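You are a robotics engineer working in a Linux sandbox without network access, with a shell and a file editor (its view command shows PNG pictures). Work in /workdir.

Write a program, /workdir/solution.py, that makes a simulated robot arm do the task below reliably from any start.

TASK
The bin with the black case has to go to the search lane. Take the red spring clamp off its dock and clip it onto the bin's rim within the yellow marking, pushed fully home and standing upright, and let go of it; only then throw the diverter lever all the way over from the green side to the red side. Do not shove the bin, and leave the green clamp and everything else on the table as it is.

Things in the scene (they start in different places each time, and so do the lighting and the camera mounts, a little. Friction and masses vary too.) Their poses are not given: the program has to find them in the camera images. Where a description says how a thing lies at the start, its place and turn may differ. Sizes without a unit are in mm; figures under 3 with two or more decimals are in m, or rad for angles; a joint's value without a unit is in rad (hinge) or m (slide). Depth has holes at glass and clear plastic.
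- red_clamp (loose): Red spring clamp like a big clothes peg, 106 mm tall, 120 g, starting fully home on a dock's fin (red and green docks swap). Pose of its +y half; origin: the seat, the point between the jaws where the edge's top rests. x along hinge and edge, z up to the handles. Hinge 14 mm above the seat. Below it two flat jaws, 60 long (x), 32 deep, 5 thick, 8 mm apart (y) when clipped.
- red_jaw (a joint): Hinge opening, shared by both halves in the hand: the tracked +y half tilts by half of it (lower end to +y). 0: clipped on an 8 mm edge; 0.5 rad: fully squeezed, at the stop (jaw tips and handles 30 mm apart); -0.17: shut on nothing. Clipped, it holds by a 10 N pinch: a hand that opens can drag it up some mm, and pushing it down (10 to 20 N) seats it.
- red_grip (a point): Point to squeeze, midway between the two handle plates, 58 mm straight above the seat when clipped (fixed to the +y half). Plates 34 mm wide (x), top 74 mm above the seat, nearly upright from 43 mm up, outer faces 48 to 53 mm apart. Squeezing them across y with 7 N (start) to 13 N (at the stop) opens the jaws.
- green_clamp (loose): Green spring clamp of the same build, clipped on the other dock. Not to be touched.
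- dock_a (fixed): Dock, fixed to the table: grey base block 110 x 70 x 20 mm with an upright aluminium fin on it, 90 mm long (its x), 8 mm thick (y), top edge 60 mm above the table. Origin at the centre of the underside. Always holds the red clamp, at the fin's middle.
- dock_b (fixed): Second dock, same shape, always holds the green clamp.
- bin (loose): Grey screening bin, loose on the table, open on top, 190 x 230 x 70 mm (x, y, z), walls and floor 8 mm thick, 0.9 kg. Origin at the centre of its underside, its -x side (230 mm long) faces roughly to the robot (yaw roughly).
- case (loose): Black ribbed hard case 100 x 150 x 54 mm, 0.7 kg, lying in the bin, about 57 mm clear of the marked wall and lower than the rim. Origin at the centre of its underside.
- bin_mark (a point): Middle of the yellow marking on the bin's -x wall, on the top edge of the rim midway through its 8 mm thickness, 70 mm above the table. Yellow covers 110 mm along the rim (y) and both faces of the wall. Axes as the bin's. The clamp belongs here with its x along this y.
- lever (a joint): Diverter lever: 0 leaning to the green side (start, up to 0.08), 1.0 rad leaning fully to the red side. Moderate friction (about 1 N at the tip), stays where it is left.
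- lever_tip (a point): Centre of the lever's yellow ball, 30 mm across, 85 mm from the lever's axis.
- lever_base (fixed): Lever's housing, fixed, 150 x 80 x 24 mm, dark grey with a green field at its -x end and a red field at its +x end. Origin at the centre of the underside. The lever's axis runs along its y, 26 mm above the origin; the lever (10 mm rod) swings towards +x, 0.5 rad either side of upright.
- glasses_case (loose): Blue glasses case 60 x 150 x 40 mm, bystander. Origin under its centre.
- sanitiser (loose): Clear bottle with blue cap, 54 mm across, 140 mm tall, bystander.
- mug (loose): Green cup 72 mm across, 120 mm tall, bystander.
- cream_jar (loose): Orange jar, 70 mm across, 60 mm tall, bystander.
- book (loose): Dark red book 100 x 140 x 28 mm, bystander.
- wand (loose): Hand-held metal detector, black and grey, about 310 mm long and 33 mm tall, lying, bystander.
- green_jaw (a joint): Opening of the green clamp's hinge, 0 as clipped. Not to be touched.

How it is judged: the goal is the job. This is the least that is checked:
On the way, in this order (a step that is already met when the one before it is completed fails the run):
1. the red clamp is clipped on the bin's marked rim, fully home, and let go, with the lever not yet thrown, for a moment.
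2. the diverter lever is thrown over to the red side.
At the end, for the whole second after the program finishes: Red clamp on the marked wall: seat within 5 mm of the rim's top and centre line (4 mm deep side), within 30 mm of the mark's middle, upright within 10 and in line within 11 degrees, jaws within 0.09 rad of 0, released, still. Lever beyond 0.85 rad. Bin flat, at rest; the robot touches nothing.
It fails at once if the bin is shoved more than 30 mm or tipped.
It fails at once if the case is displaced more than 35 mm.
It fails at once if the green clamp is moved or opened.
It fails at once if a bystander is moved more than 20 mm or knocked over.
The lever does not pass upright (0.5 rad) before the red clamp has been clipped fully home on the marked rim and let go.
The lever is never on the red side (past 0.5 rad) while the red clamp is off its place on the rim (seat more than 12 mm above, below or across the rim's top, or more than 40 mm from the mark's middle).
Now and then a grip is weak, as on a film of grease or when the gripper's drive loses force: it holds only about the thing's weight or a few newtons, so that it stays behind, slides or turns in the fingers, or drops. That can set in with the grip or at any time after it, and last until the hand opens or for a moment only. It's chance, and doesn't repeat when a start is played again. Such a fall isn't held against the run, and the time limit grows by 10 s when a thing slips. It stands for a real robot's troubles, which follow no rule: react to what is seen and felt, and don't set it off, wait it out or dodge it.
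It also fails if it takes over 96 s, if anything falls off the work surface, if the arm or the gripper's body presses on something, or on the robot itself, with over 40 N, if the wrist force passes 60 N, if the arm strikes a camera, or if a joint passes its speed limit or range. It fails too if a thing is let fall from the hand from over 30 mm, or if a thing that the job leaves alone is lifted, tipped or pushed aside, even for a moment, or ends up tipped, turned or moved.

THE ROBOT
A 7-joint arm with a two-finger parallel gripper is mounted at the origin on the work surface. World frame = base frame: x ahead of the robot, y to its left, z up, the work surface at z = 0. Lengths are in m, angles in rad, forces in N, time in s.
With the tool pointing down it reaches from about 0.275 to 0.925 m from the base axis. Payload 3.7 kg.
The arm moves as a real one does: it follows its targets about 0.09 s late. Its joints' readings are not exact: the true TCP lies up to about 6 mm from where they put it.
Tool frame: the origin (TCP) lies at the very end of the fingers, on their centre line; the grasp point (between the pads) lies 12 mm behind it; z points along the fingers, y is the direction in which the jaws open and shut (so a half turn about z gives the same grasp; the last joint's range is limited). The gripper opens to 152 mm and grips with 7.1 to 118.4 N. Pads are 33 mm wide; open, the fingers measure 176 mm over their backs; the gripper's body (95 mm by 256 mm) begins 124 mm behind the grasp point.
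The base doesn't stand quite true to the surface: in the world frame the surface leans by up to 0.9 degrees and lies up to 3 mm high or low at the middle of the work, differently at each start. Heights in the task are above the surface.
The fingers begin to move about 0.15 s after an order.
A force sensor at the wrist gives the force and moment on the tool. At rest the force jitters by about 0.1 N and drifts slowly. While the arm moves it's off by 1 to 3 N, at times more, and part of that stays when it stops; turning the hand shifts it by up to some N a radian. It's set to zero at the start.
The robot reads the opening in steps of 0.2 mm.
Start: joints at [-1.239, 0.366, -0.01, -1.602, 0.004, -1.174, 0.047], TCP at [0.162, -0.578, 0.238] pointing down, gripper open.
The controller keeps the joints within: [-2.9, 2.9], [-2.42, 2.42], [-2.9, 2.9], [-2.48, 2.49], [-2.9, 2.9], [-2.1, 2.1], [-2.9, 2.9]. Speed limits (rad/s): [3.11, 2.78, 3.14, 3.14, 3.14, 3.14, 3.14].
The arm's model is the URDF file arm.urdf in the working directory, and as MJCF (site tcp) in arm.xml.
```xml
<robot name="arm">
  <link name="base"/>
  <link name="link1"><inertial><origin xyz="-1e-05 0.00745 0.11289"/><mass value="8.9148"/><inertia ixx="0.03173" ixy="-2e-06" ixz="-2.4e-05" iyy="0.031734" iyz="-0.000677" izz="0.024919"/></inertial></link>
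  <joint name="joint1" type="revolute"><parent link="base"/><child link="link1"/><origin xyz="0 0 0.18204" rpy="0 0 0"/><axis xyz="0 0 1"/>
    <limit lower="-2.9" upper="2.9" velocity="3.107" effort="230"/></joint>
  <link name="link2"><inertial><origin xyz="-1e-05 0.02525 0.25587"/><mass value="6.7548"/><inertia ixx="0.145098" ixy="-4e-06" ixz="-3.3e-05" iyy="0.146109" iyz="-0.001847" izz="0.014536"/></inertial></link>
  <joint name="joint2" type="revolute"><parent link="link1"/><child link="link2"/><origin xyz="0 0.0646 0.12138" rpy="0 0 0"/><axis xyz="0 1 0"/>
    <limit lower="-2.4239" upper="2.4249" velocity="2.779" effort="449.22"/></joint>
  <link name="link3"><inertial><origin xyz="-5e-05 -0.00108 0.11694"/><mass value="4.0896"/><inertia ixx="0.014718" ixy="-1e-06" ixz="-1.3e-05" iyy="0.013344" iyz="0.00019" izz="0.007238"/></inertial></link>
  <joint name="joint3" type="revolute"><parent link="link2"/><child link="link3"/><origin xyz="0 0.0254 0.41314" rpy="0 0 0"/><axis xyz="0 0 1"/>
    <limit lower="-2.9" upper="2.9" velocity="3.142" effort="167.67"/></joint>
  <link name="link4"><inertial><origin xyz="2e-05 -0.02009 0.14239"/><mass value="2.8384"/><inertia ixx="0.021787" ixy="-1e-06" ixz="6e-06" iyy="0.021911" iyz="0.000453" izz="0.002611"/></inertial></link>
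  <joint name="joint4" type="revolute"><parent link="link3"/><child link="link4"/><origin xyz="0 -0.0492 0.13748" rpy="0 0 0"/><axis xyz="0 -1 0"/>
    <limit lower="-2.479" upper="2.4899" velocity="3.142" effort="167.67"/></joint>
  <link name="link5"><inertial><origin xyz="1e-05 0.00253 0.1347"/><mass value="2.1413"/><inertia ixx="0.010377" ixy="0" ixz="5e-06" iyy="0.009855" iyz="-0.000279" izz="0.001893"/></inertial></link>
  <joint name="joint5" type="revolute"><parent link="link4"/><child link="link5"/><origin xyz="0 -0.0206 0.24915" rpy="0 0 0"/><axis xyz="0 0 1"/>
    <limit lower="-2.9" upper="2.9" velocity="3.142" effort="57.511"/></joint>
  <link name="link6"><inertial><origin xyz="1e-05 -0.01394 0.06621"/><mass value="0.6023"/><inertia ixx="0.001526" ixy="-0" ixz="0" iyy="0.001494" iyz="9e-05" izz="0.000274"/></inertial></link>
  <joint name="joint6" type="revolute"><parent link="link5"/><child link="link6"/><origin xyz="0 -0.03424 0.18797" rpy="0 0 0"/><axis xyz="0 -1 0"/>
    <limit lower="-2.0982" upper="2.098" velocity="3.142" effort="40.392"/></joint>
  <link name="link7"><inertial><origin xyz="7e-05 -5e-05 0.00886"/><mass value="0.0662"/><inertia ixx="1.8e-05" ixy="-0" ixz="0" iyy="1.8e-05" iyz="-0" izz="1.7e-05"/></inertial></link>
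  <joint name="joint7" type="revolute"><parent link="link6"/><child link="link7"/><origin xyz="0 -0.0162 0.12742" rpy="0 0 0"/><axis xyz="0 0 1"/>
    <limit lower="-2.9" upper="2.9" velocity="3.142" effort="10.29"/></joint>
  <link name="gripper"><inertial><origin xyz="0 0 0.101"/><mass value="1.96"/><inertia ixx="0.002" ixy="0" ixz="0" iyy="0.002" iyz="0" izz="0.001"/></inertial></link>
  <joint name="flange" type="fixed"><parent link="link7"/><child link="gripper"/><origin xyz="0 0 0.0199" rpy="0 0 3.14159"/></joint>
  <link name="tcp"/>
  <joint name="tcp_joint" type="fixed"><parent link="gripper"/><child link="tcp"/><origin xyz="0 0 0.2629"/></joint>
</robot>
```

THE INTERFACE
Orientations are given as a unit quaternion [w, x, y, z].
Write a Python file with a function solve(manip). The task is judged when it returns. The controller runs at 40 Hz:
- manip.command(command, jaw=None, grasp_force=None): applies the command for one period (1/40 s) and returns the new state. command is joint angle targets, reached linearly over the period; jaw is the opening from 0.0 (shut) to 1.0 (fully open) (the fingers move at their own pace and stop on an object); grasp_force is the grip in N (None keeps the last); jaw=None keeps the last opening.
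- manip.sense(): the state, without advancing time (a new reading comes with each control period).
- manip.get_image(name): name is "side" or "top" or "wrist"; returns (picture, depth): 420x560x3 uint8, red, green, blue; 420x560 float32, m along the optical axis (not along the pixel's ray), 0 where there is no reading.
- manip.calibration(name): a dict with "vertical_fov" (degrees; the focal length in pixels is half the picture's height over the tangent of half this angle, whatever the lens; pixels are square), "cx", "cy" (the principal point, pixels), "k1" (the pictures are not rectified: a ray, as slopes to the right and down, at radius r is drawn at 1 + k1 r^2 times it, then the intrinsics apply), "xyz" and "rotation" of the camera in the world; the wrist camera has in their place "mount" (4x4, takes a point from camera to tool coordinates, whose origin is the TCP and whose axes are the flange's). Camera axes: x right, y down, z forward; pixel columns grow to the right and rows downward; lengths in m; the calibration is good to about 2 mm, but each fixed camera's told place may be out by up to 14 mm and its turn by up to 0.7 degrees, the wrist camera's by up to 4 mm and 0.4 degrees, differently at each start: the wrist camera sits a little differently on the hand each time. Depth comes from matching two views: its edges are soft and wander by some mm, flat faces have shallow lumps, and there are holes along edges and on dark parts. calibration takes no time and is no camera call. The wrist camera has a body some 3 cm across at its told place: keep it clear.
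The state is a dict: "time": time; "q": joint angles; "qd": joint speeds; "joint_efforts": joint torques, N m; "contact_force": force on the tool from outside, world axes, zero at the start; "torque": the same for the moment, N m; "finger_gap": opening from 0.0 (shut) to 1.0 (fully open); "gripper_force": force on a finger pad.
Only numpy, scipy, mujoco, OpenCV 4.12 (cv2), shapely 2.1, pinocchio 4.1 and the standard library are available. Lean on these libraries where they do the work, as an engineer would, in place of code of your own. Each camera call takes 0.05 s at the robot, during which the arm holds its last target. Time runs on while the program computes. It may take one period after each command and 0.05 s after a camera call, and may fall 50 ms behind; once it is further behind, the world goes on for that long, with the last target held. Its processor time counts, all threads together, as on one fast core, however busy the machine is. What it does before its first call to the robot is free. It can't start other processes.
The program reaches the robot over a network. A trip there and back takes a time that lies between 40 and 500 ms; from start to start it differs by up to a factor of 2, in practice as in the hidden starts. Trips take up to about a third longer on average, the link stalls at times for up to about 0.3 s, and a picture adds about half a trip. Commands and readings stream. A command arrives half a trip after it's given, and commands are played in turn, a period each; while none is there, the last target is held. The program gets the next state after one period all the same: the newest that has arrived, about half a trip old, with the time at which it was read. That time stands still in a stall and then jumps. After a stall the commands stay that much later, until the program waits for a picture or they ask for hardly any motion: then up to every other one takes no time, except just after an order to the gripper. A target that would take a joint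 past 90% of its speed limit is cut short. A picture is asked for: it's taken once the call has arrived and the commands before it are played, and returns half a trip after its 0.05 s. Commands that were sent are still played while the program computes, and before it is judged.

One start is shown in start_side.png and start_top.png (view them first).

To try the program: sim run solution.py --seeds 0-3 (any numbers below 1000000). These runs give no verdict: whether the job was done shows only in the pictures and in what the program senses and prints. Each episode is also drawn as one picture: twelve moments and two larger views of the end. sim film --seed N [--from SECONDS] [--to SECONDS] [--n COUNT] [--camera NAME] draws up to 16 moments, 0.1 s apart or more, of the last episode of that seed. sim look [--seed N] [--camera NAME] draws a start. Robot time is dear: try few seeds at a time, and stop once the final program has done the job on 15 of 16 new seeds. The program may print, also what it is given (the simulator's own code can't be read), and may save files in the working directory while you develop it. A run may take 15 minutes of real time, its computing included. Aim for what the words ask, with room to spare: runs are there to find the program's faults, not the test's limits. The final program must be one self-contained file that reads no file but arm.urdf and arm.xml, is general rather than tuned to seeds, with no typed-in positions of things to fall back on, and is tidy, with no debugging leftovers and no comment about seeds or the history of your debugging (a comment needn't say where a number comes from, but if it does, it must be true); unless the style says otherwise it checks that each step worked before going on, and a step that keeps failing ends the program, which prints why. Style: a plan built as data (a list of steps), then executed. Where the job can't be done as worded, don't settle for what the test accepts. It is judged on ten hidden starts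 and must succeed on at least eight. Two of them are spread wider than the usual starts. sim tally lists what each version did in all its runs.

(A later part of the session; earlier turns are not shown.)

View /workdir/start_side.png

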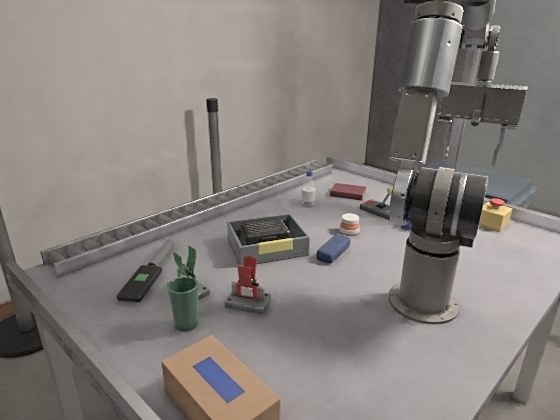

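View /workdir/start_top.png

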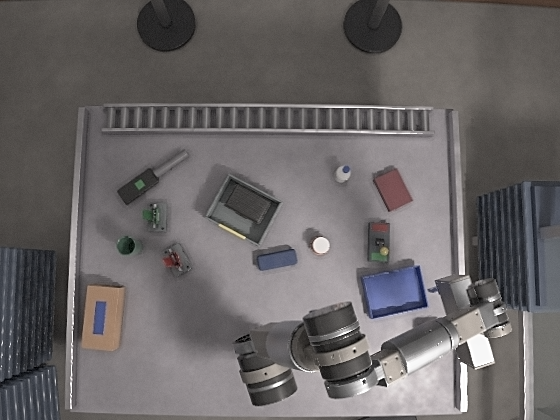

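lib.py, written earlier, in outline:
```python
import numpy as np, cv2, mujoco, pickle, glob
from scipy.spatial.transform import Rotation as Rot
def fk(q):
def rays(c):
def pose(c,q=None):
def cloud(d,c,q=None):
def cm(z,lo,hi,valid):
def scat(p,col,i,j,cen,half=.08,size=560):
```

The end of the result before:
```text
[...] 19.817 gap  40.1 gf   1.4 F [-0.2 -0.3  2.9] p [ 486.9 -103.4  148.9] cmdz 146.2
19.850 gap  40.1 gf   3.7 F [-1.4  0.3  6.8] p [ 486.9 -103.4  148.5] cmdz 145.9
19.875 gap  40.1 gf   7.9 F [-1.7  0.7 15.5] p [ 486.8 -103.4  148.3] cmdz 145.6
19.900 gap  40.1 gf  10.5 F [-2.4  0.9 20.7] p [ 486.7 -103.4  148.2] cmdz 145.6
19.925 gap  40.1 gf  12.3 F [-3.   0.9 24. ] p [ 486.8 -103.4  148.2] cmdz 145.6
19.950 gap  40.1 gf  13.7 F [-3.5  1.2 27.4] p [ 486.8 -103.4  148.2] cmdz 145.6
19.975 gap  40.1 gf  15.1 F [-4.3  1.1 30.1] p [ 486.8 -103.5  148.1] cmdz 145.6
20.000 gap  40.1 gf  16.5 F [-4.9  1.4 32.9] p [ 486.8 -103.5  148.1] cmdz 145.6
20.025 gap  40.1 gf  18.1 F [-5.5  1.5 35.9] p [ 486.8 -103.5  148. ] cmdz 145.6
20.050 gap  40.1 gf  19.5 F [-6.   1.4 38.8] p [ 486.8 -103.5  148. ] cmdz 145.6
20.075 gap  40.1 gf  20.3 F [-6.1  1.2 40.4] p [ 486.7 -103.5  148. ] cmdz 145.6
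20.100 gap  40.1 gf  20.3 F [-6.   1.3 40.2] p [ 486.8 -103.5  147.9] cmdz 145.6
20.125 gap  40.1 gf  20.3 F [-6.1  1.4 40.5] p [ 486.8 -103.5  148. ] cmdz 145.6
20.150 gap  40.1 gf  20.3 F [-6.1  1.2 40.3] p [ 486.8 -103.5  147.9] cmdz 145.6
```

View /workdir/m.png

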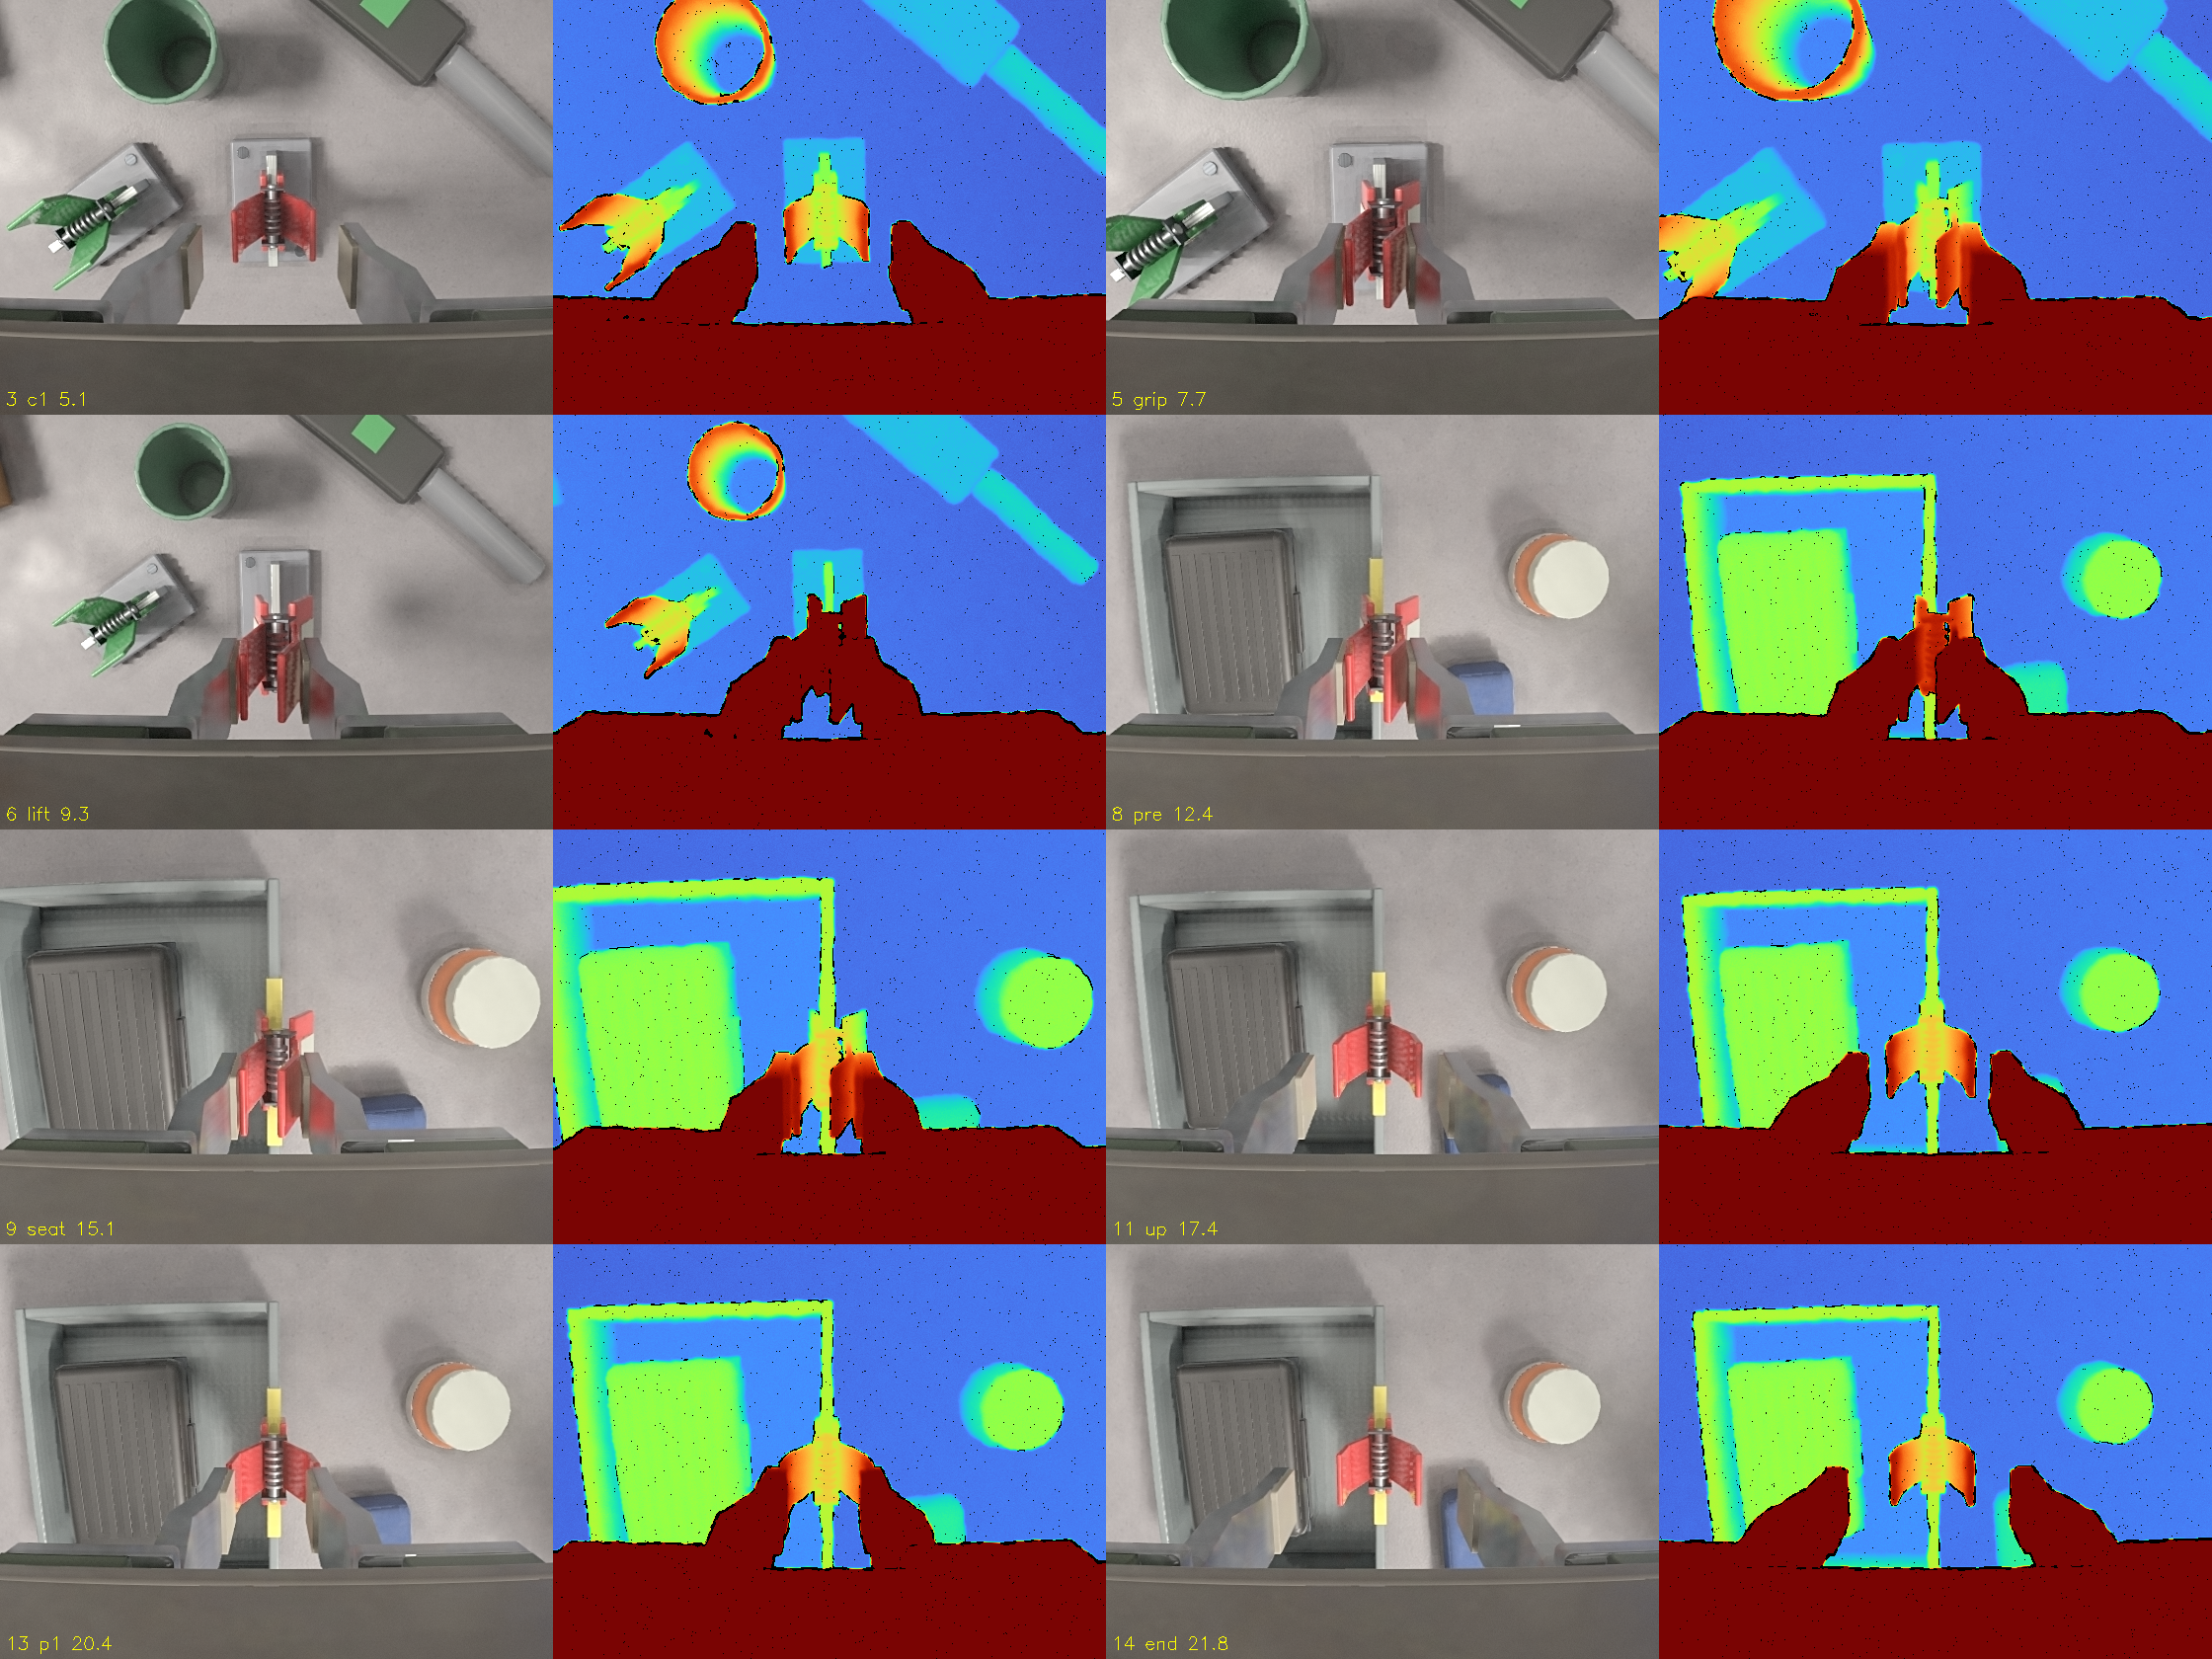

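```bash
cd /workdir; cat > t3.py <<'E'
from lib import *
shots,log=pickle.load(open('d/p2_449.pk','rb')); rows=[]
for tag,n,(im,d),c,st in shots[1:]:
    if tag not in('c2','lift','end'): continue
    Q=(rays(c)*d[...,None])@c['mount'][:3,:3].T+c['mount'][:3,3]; Q[...,1]+=.003; Q[...,2]*=-1
    zc={'c2':-.01,'lift':-.01,'end':-.08}[tag]
    k=(d>0)&(abs(Q[...,0])<.06)&(abs(Q[...,1])<.06)&(abs(Q[...,2]-zc)<.07)
    h=cv2.cvtColor(im,cv2.COLOR_RGB2HSV).astype(int); red=((h[...,0]<8)|(h[...,0]>170))&(h[...,1]>110)
    v=im.copy(); v[red&k]=(255,0,255)
    rows.append(np.hstack([scat(Q[k],im[k],1,2,(0,zc),.06,720),scat(Q[k&red],im[k&red],0,2,(0,zc),.06,720),cv2.resize(np.hstack([im[150:330,230:320,::-1],v[150:330,230:320,::-1]]),(720,720),interpolation=0)]))
cv2.imwrite('m.png',np.vstack(rows))
E
python t3.py
```

View /workdir/m.png

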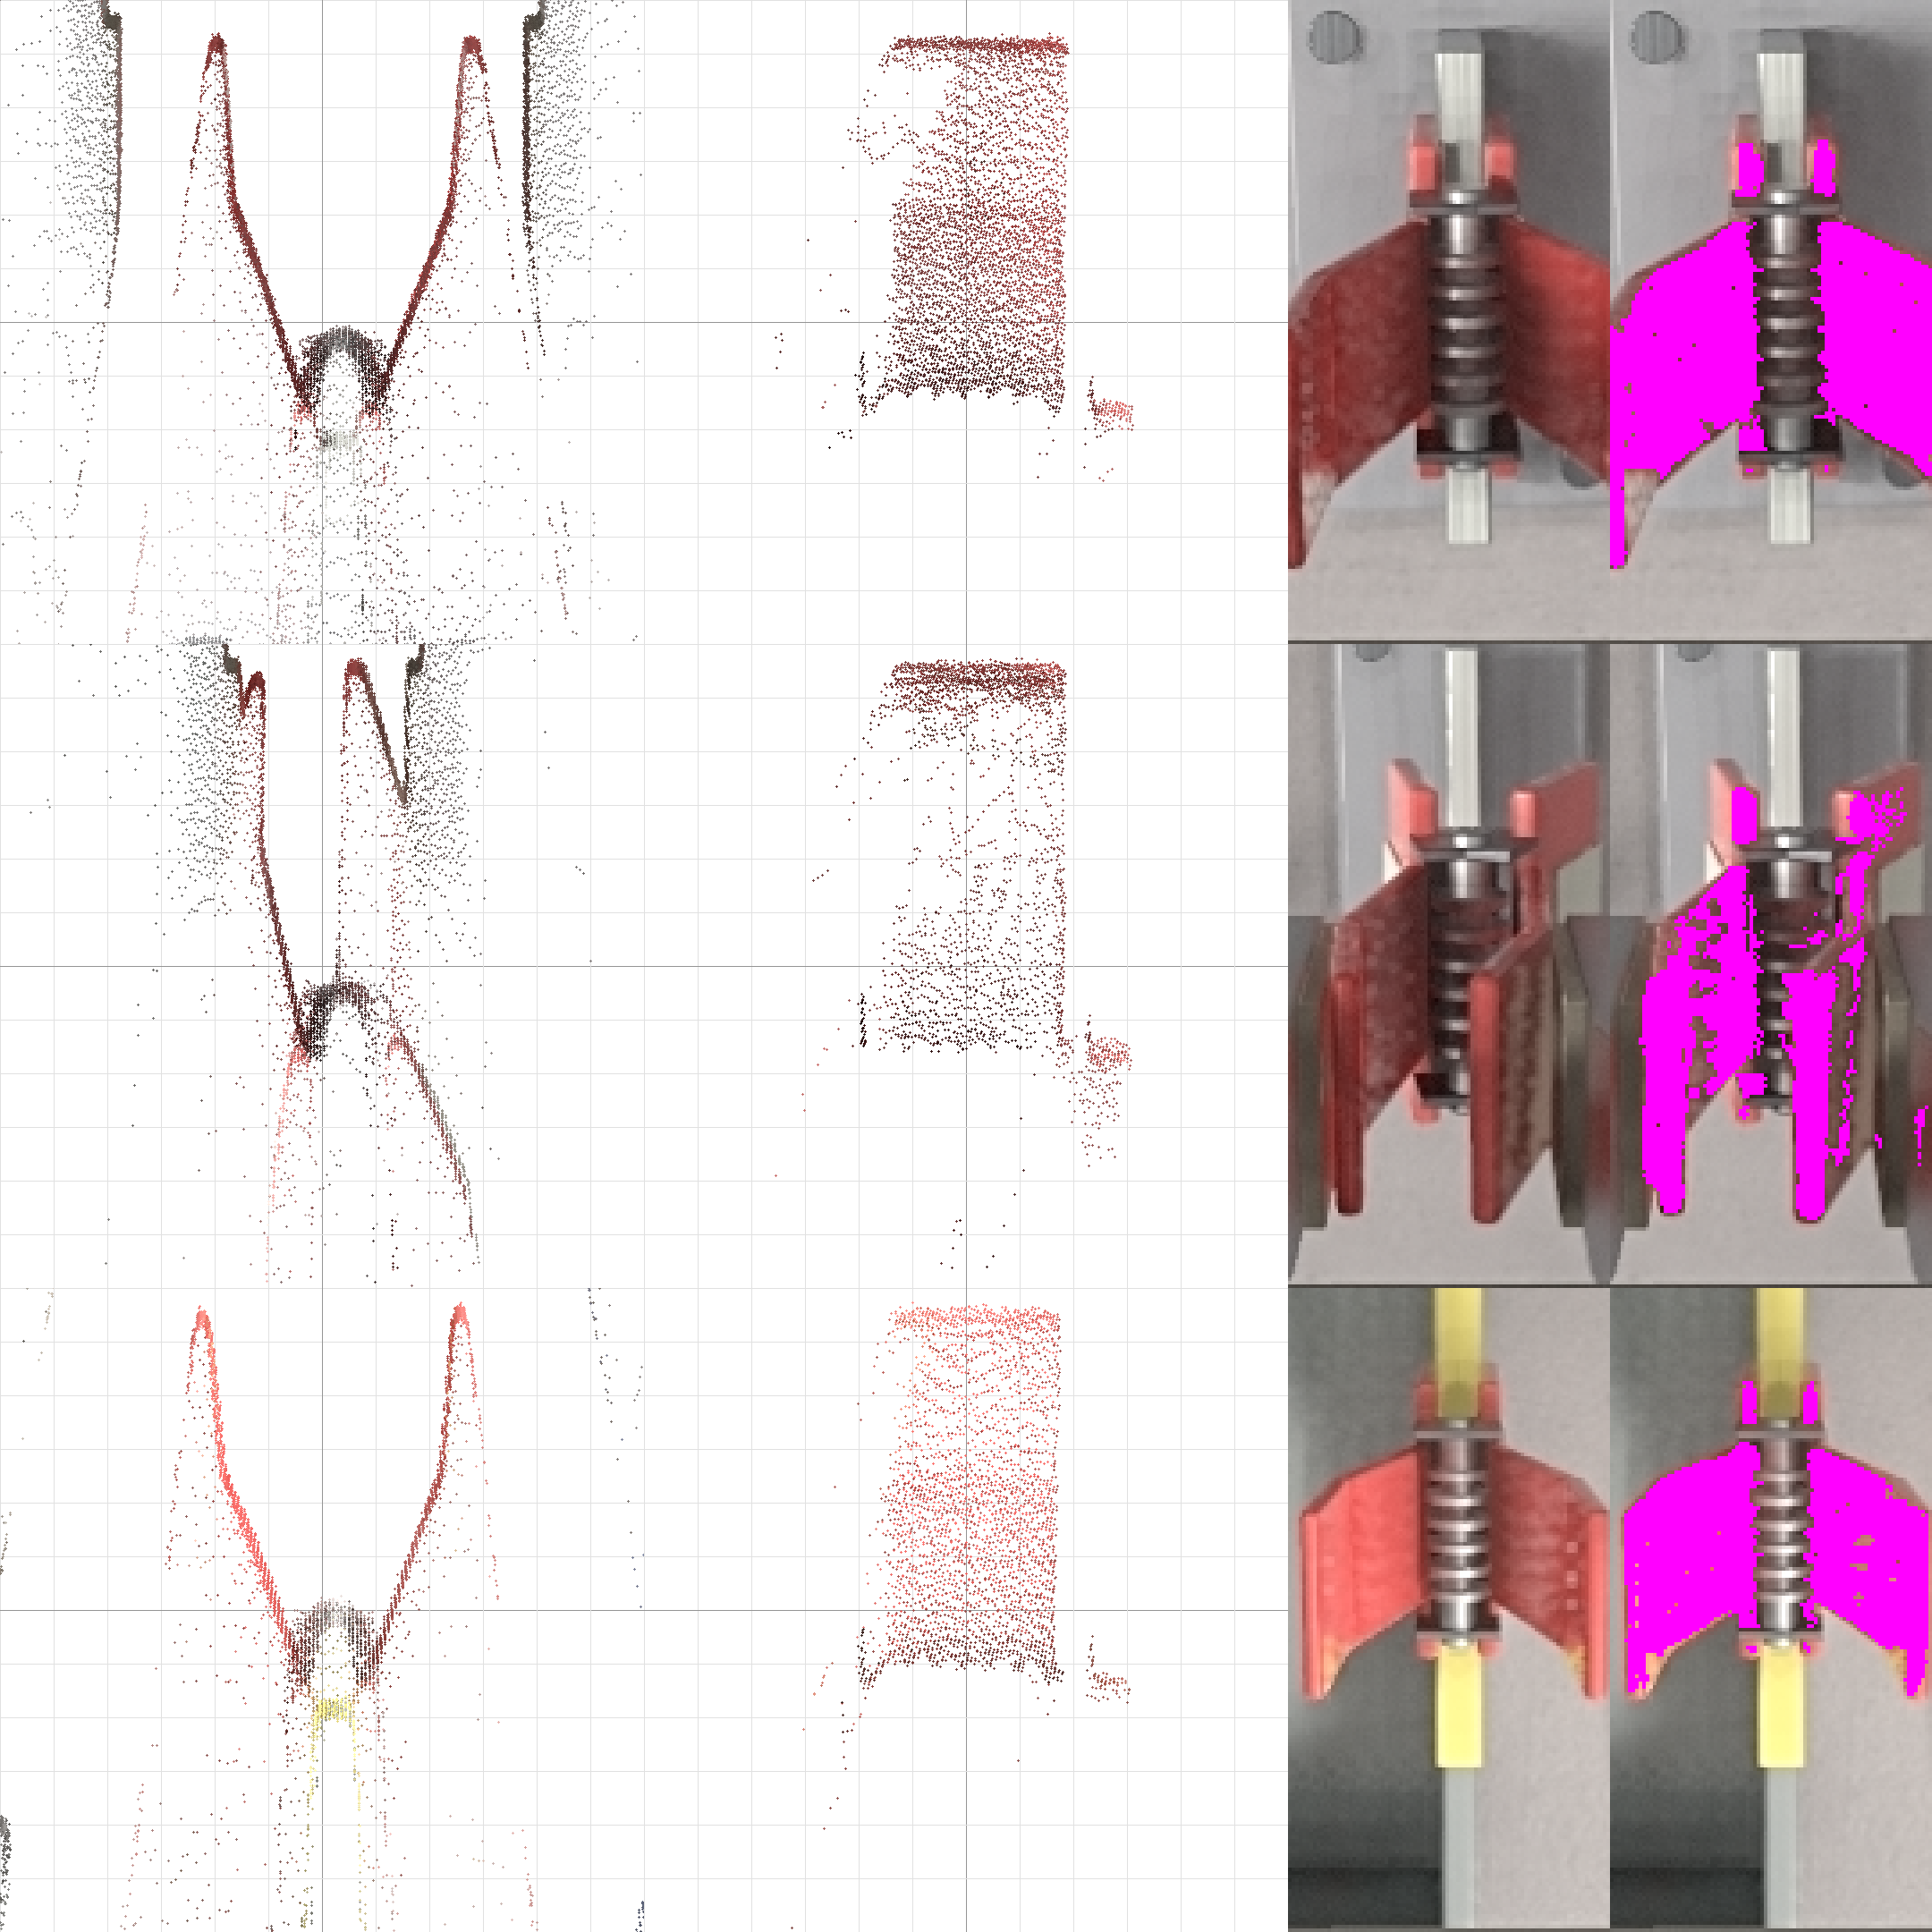

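```bash
cd /workdir; cat > fit.py <<'E'
import numpy as np
from scipy.optimize import least_squares
from scipy.spatial.transform import Rotation
HINGE=np.array([0,0,.014])
PLATES=[((.0065,-.032),(.0065,.006),.060,.005),((.0065,0),(.022,.043),.034,.004),((.022,.043),(.0243,.074),.034,.004)]
def turn(v): return Rotation.from_rotvec(v).as_matrix()
def rot_x(a): return np.array([[1,0,0],[0,np.cos(a),-np.sin(a)],[0,np.sin(a),np.cos(a)]])
def clamp_boxes(opening):
    out=[]
    for side in (np.eye(3),np.diag([-1.,-1,1])):
        half=rot_x(opening/2)
        for (y0,z0),(y1,z1),w,t in PLATES:
            c=half@(np.array([0,(y0+y1)/2,(z0+z1)/2])-HINGE)+HINGE
            out.append((side@c,side@half@rot_x(-np.arctan2(y1-y0,z1-z0)),np.array([w,t,np.hypot(y1-y0,z1-z0)])/2))
    return map(np.array,zip(*out))
def dist(points,eye,p,R,opening):
    c,A,h=clamp_boxes(opening)
    L=(((points-p)@R)[None]-c[:,None])@A
    e=np.einsum('bi,bij->bj',(eye-p)@R-c,A)
    beyond=np.maximum(abs(L)-h[:,None],0)**2
    d2=beyond.sum(2,keepdims=True)-beyond+(L-(np.sign(e)*h)[:,None])**2
    return np.sqrt(d2.min((0,2))+1e-8)
def fit(points,eye,p,R,opening,n=500,scales=(.004,.001),nfev=20):
    points=points[np.linspace(0,len(points)-1,min(n,len(points))).astype(int)]
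    x=np.zeros(7)
    un=lambda x:(p+x[:3],turn(x[3:6])@R,opening+x[6])
    for s in scales:
        x=least_squares(lambda x:np.r_[dist(points,eye,*un(x)),x[6]*.01],x,loss='cauchy',f_scale=s,x_scale=[1,1,1,20,20,20,20],max_nfev=nfev,xtol=1e-4,ftol=1e-3).x
    return *un(x),np.mean(dist(points,eye,*un(x))<.002)
E
cat > t4.py <<'E'
from lib import *
from fit import *
import time
shots,log=pickle.load(open('d/p2_449.pk','rb')); rows=[]
for tag,n,(im,d),c,st in shots[2:]:
    if n!='wrist' or tag=='c0': continue
    Q=(rays(c)*d[...,None])@c['mount'][:3,:3].T+c['mount'][:3,3]; Q[...,1]+=.003; eye=c['mount'][:3,3]+[0,.003,0]
    zs={'c1':.1,'up':.088,'p0':.088,'p1':.074,'end':.1}.get(tag,.034); g=st['finger_gap']*.152
    h=cv2.cvtColor(im,cv2.COLOR_RGB2HSV).astype(int); red=((h[...,0]<8)|(h[...,0]>170))&(h[...,1]>85)&(d>0)
    red&=~((abs(Q[...,1])>g/2-.001)&(Q[...,2]<.003)&(abs(Q[...,0])<.025))&(np.linalg.norm(Q-[0,0,zs-.02],axis=-1)<.08)
    for pert in (np.zeros(6),np.array([.005,.003,.008,.1,.2,.1])):
        t=time.time(); p,R,o,sc=fit(Q[red],eye,np.array([0,0,zs])+pert[:3],turn(pert[3:])@np.diag([1.,-1,-1]),.5 if g<.035 else 0)
        print(tag,red.sum(),(p*1000).round(1),np.degrees(Rot.from_matrix(R@np.diag([1.,-1,-1])).as_rotvec()).round(1),round(o,3),round(sc,2),round(time.time()-t,3))
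for s in log[::4]:
    if 5<s['time']<6.3 or 7.7<s['time']<9.3 or 11<s['time']<14: print(round(s['time'],2),(fk(s['q'])[:3,3]*1000).round(1),(fk(s['cmd'])[:3,3]*1000).round(1))
E
python t4.py
```

```text
c1 3584 [-1.5  1.4 98.9] [ 0.4 -0.1 -1.6] -0.03 0.89 0.068
c1 3584 [-1.5  1.4 98.9] [ 0.4 -0.1 -1.6] -0.03 0.89 0.083
c2 6007 [ 0.4  3.5 31.3] [ 0.5 -0.6 -1.1] -0.017 0.87 0.067
c2 6007 [ 0.5  3.5 31.3] [ 0.5 -0.7 -1. ] -0.016 0.87 0.068
grip 4516 [ 0.3  6.7 33.1] [-7.6 -0.9 -0.6] 0.492 0.81 0.058
grip 4516 [-0.5  5.2 27.5] [-7.6 -2.5 -1.3] 0.505 0.81 0.083
lift 4261 [ 0.3  6.5 33.2] [-7.4 -0.6 -0.6] 0.486 0.83 0.064
lift 4261 [-0.7  4.7 29.6] [-5.6 -1.7 -0.8] 0.551 0.8 0.094
pre 4239 [ 0.3  6.6 33.3] [-7.3 -0.8 -0.6] 0.488 0.89 0.067
pre 4239 [ 0.3  6.6 33.3] [-7.3 -0.8 -0.6] 0.488 0.89 0.085
seat 4328 [ 0.2  6.7 33. ] [-7.6 -0.9 -0.8] 0.486 0.89 0.058
seat 4328 [ 0.3  6.7 33. ] [-7.6 -0.9 -0.8] 0.486 0.89 0.095
open 6240 [ 0.4  0.9 28.8] [-0.5 -0.4  0.2] -0.013 0.85 0.07
open 6240 [ 0.4  0.9 28.8] [-0.5 -0.4  0.2] -0.013 0.85 0.068
up 4116 [-0.5  1.7 83.8] [-0.8 -0.9 -0. ] -0.028 0.88 0.061
up 4116 [-0.5  1.7 83.8] [-0.8 -0.9 -0. ] -0.028 0.88 0.096
p0 3436 [-1.   3.2 84.5] [-1.4 -0.9  0. ] -0.014 0.88 0.064
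p0 3436 [-1.   3.2 84.5] [-1.4 -0.9  0. ] -0.014 0.88 0.077
p1 3410 [-0.8  2.7 71.5] [-1.2 -0.7  0.2] -0.008 0.88 0.057
p1 3410 [-1.5  2.9 71. ] [-1.6 -1.5  0.1] -0.012 0.89 0.092
end 3738 [-1.   2.9 96.7] [-1.1 -0.8 -0.2] -0.038 0.85 0.055
end 3738 [-1.   2.9 96.8] [-1.1 -0.9 -0.2] -0.038 0.85 0.069
5.21 [453.9 355.7 165. ] [453.5 355.7 164.1]
5.31 [453.8 355.6 164.8] [453.5 355.7 159.7]
5.41 [453.9 355.7 164.2] [453.5 355.7 149.7]
5.51 [454.2 356.  159.7] [453.5 355.7 135.4]
5.61 [454.2 355.9 149.1] [453.5 355.7 120.2]
5.71 [453.9 355.5 134. ] [453.5 355.7 107.8]
5.81 [453.4 355.1 118.2] [453.5 355.7 100.5]
5.9 [452.7 355.  106.4] [453.5 355.7  98.6]
5.99 [452.7 354.9  99.4] [453.5 355.7  98.6]
6.11 [453.1 355.3  97.5] [453.5 355.7  98.6]
7.78 [454.2 356.2  98.5] [453.5 355.7  98.7]
7.88 [454.2 356.2  98.5] [453.5 355.7 100.7]
7.98 [454.2 356.2  98.5] [453.5 355.7 107.2]
8.07 [454.1 356.1  98.7] [453.5 355.7 118.8]
8.18 [450.3 353.1 101.6] [453.5 355.7 134.9]
8.27 [449.1 352.1 110.9] [453.5 355.7 154.1]
8.38 [451.  353.9 132.1] [453.5 355.7 174. ]
8.48 [451.3 354.4 152.1] [453.5 355.7 192.6]
8.57 [451.6 354.8 169.7] [453.5 355.7 207.8]
8.68 [451.6 354.9 188. ] [453.5 355.7 218.1]
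8.78 [451.9 355.2 204.9] [453.5 355.7 223.3]
8.88 [452.1 355.6 216. ] [453.5 355.7 224.6]
8.97 [452.5 356.  221.8] [453.5 355.7 224.6]
9.08 [452.6 356.  223.6] [453.5 355.7 224.6]
11.06 [507.5 -52.9 229.5] [491.4 -92.  224.8]
11.16 [500.  -76.6 229.4] [ 488.1 -100.4  224.7]
11.24 [495.1 -90.2 229.3] [ 486.9 -103.3  224.7]
11.36 [ 490.9 -100.9  229.2] [ 486.8 -103.6  224.7]
11.46 [ 489.3 -103.7  228. ] [ 486.8 -103.6  221.7]
11.54 [ 488.4 -103.8  226.8] [ 486.8 -103.6  211.1]
11.66 [ 488.6 -103.8  223.2] [ 486.8 -103.6  194.5]
11.76 [ 488.7 -103.8  213.2] [ 486.8 -103.6  177.1]
11.86 [ 488.4 -103.9  196.3] [ 486.8 -103.6  164.7]
11.96 [ 487.7 -103.8  178.6] [ 486.8 -103.6  160. ]
12.03 [ 487.1 -103.7  168.6] [ 486.8 -103.6  159.7]
12.16 [ 486.8 -103.7  161.3] [ 486.8 -103.6  159.7]
12.44 [ 487.1 -103.7  160.9] [ 486.8 -103.6  159.7]
12.55 [ 487.  -103.7  160.6] [ 486.8 -103.6  158.8]
12.63 [ 486.9 -103.7  160. ] [ 486.8 -103.6  155.4]
12.74 [ 487.8 -103.9  158.9] [ 486.8 -103.6  149.1]
12.84 [ 487.4 -103.9  155.2] [ 486.8 -103.6  140.9]
12.93 [ 487.2 -103.8  149.2] [ 486.8 -103.6  132.3]
13.05 [ 486.9 -103.8  139.2] [ 486.8 -103.6  124.9]
13.13 [ 487.  -104.2  132.3] [ 486.8 -103.6  120. ]
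13.24 [ 487.9 -104.6  124.6] [ 486.8 -103.6  117.9]
13.34 [ 488.  -104.7  119.8] [ 486.8 -103.6  117.7]
13.45 [ 487.1 -104.1  117.6] [ 486.8 -103.6  117.7]
13.54 [ 487.1 -104.1  117.5] [ 486.8 -103.6  117.7]
13.65 [ 487.  -104.   117.5] [ 486.8 -103.6  116.8]
13.75 [ 487.  -103.9  117.5] [ 486.8 -103.6  115.6]
13.84 [ 487.  -103.8  117.2] [ 486.8 -103.6  114.4]
13.94 [ 487.  -103.8  116.4] [ 486.8 -103.6  113.2]
```

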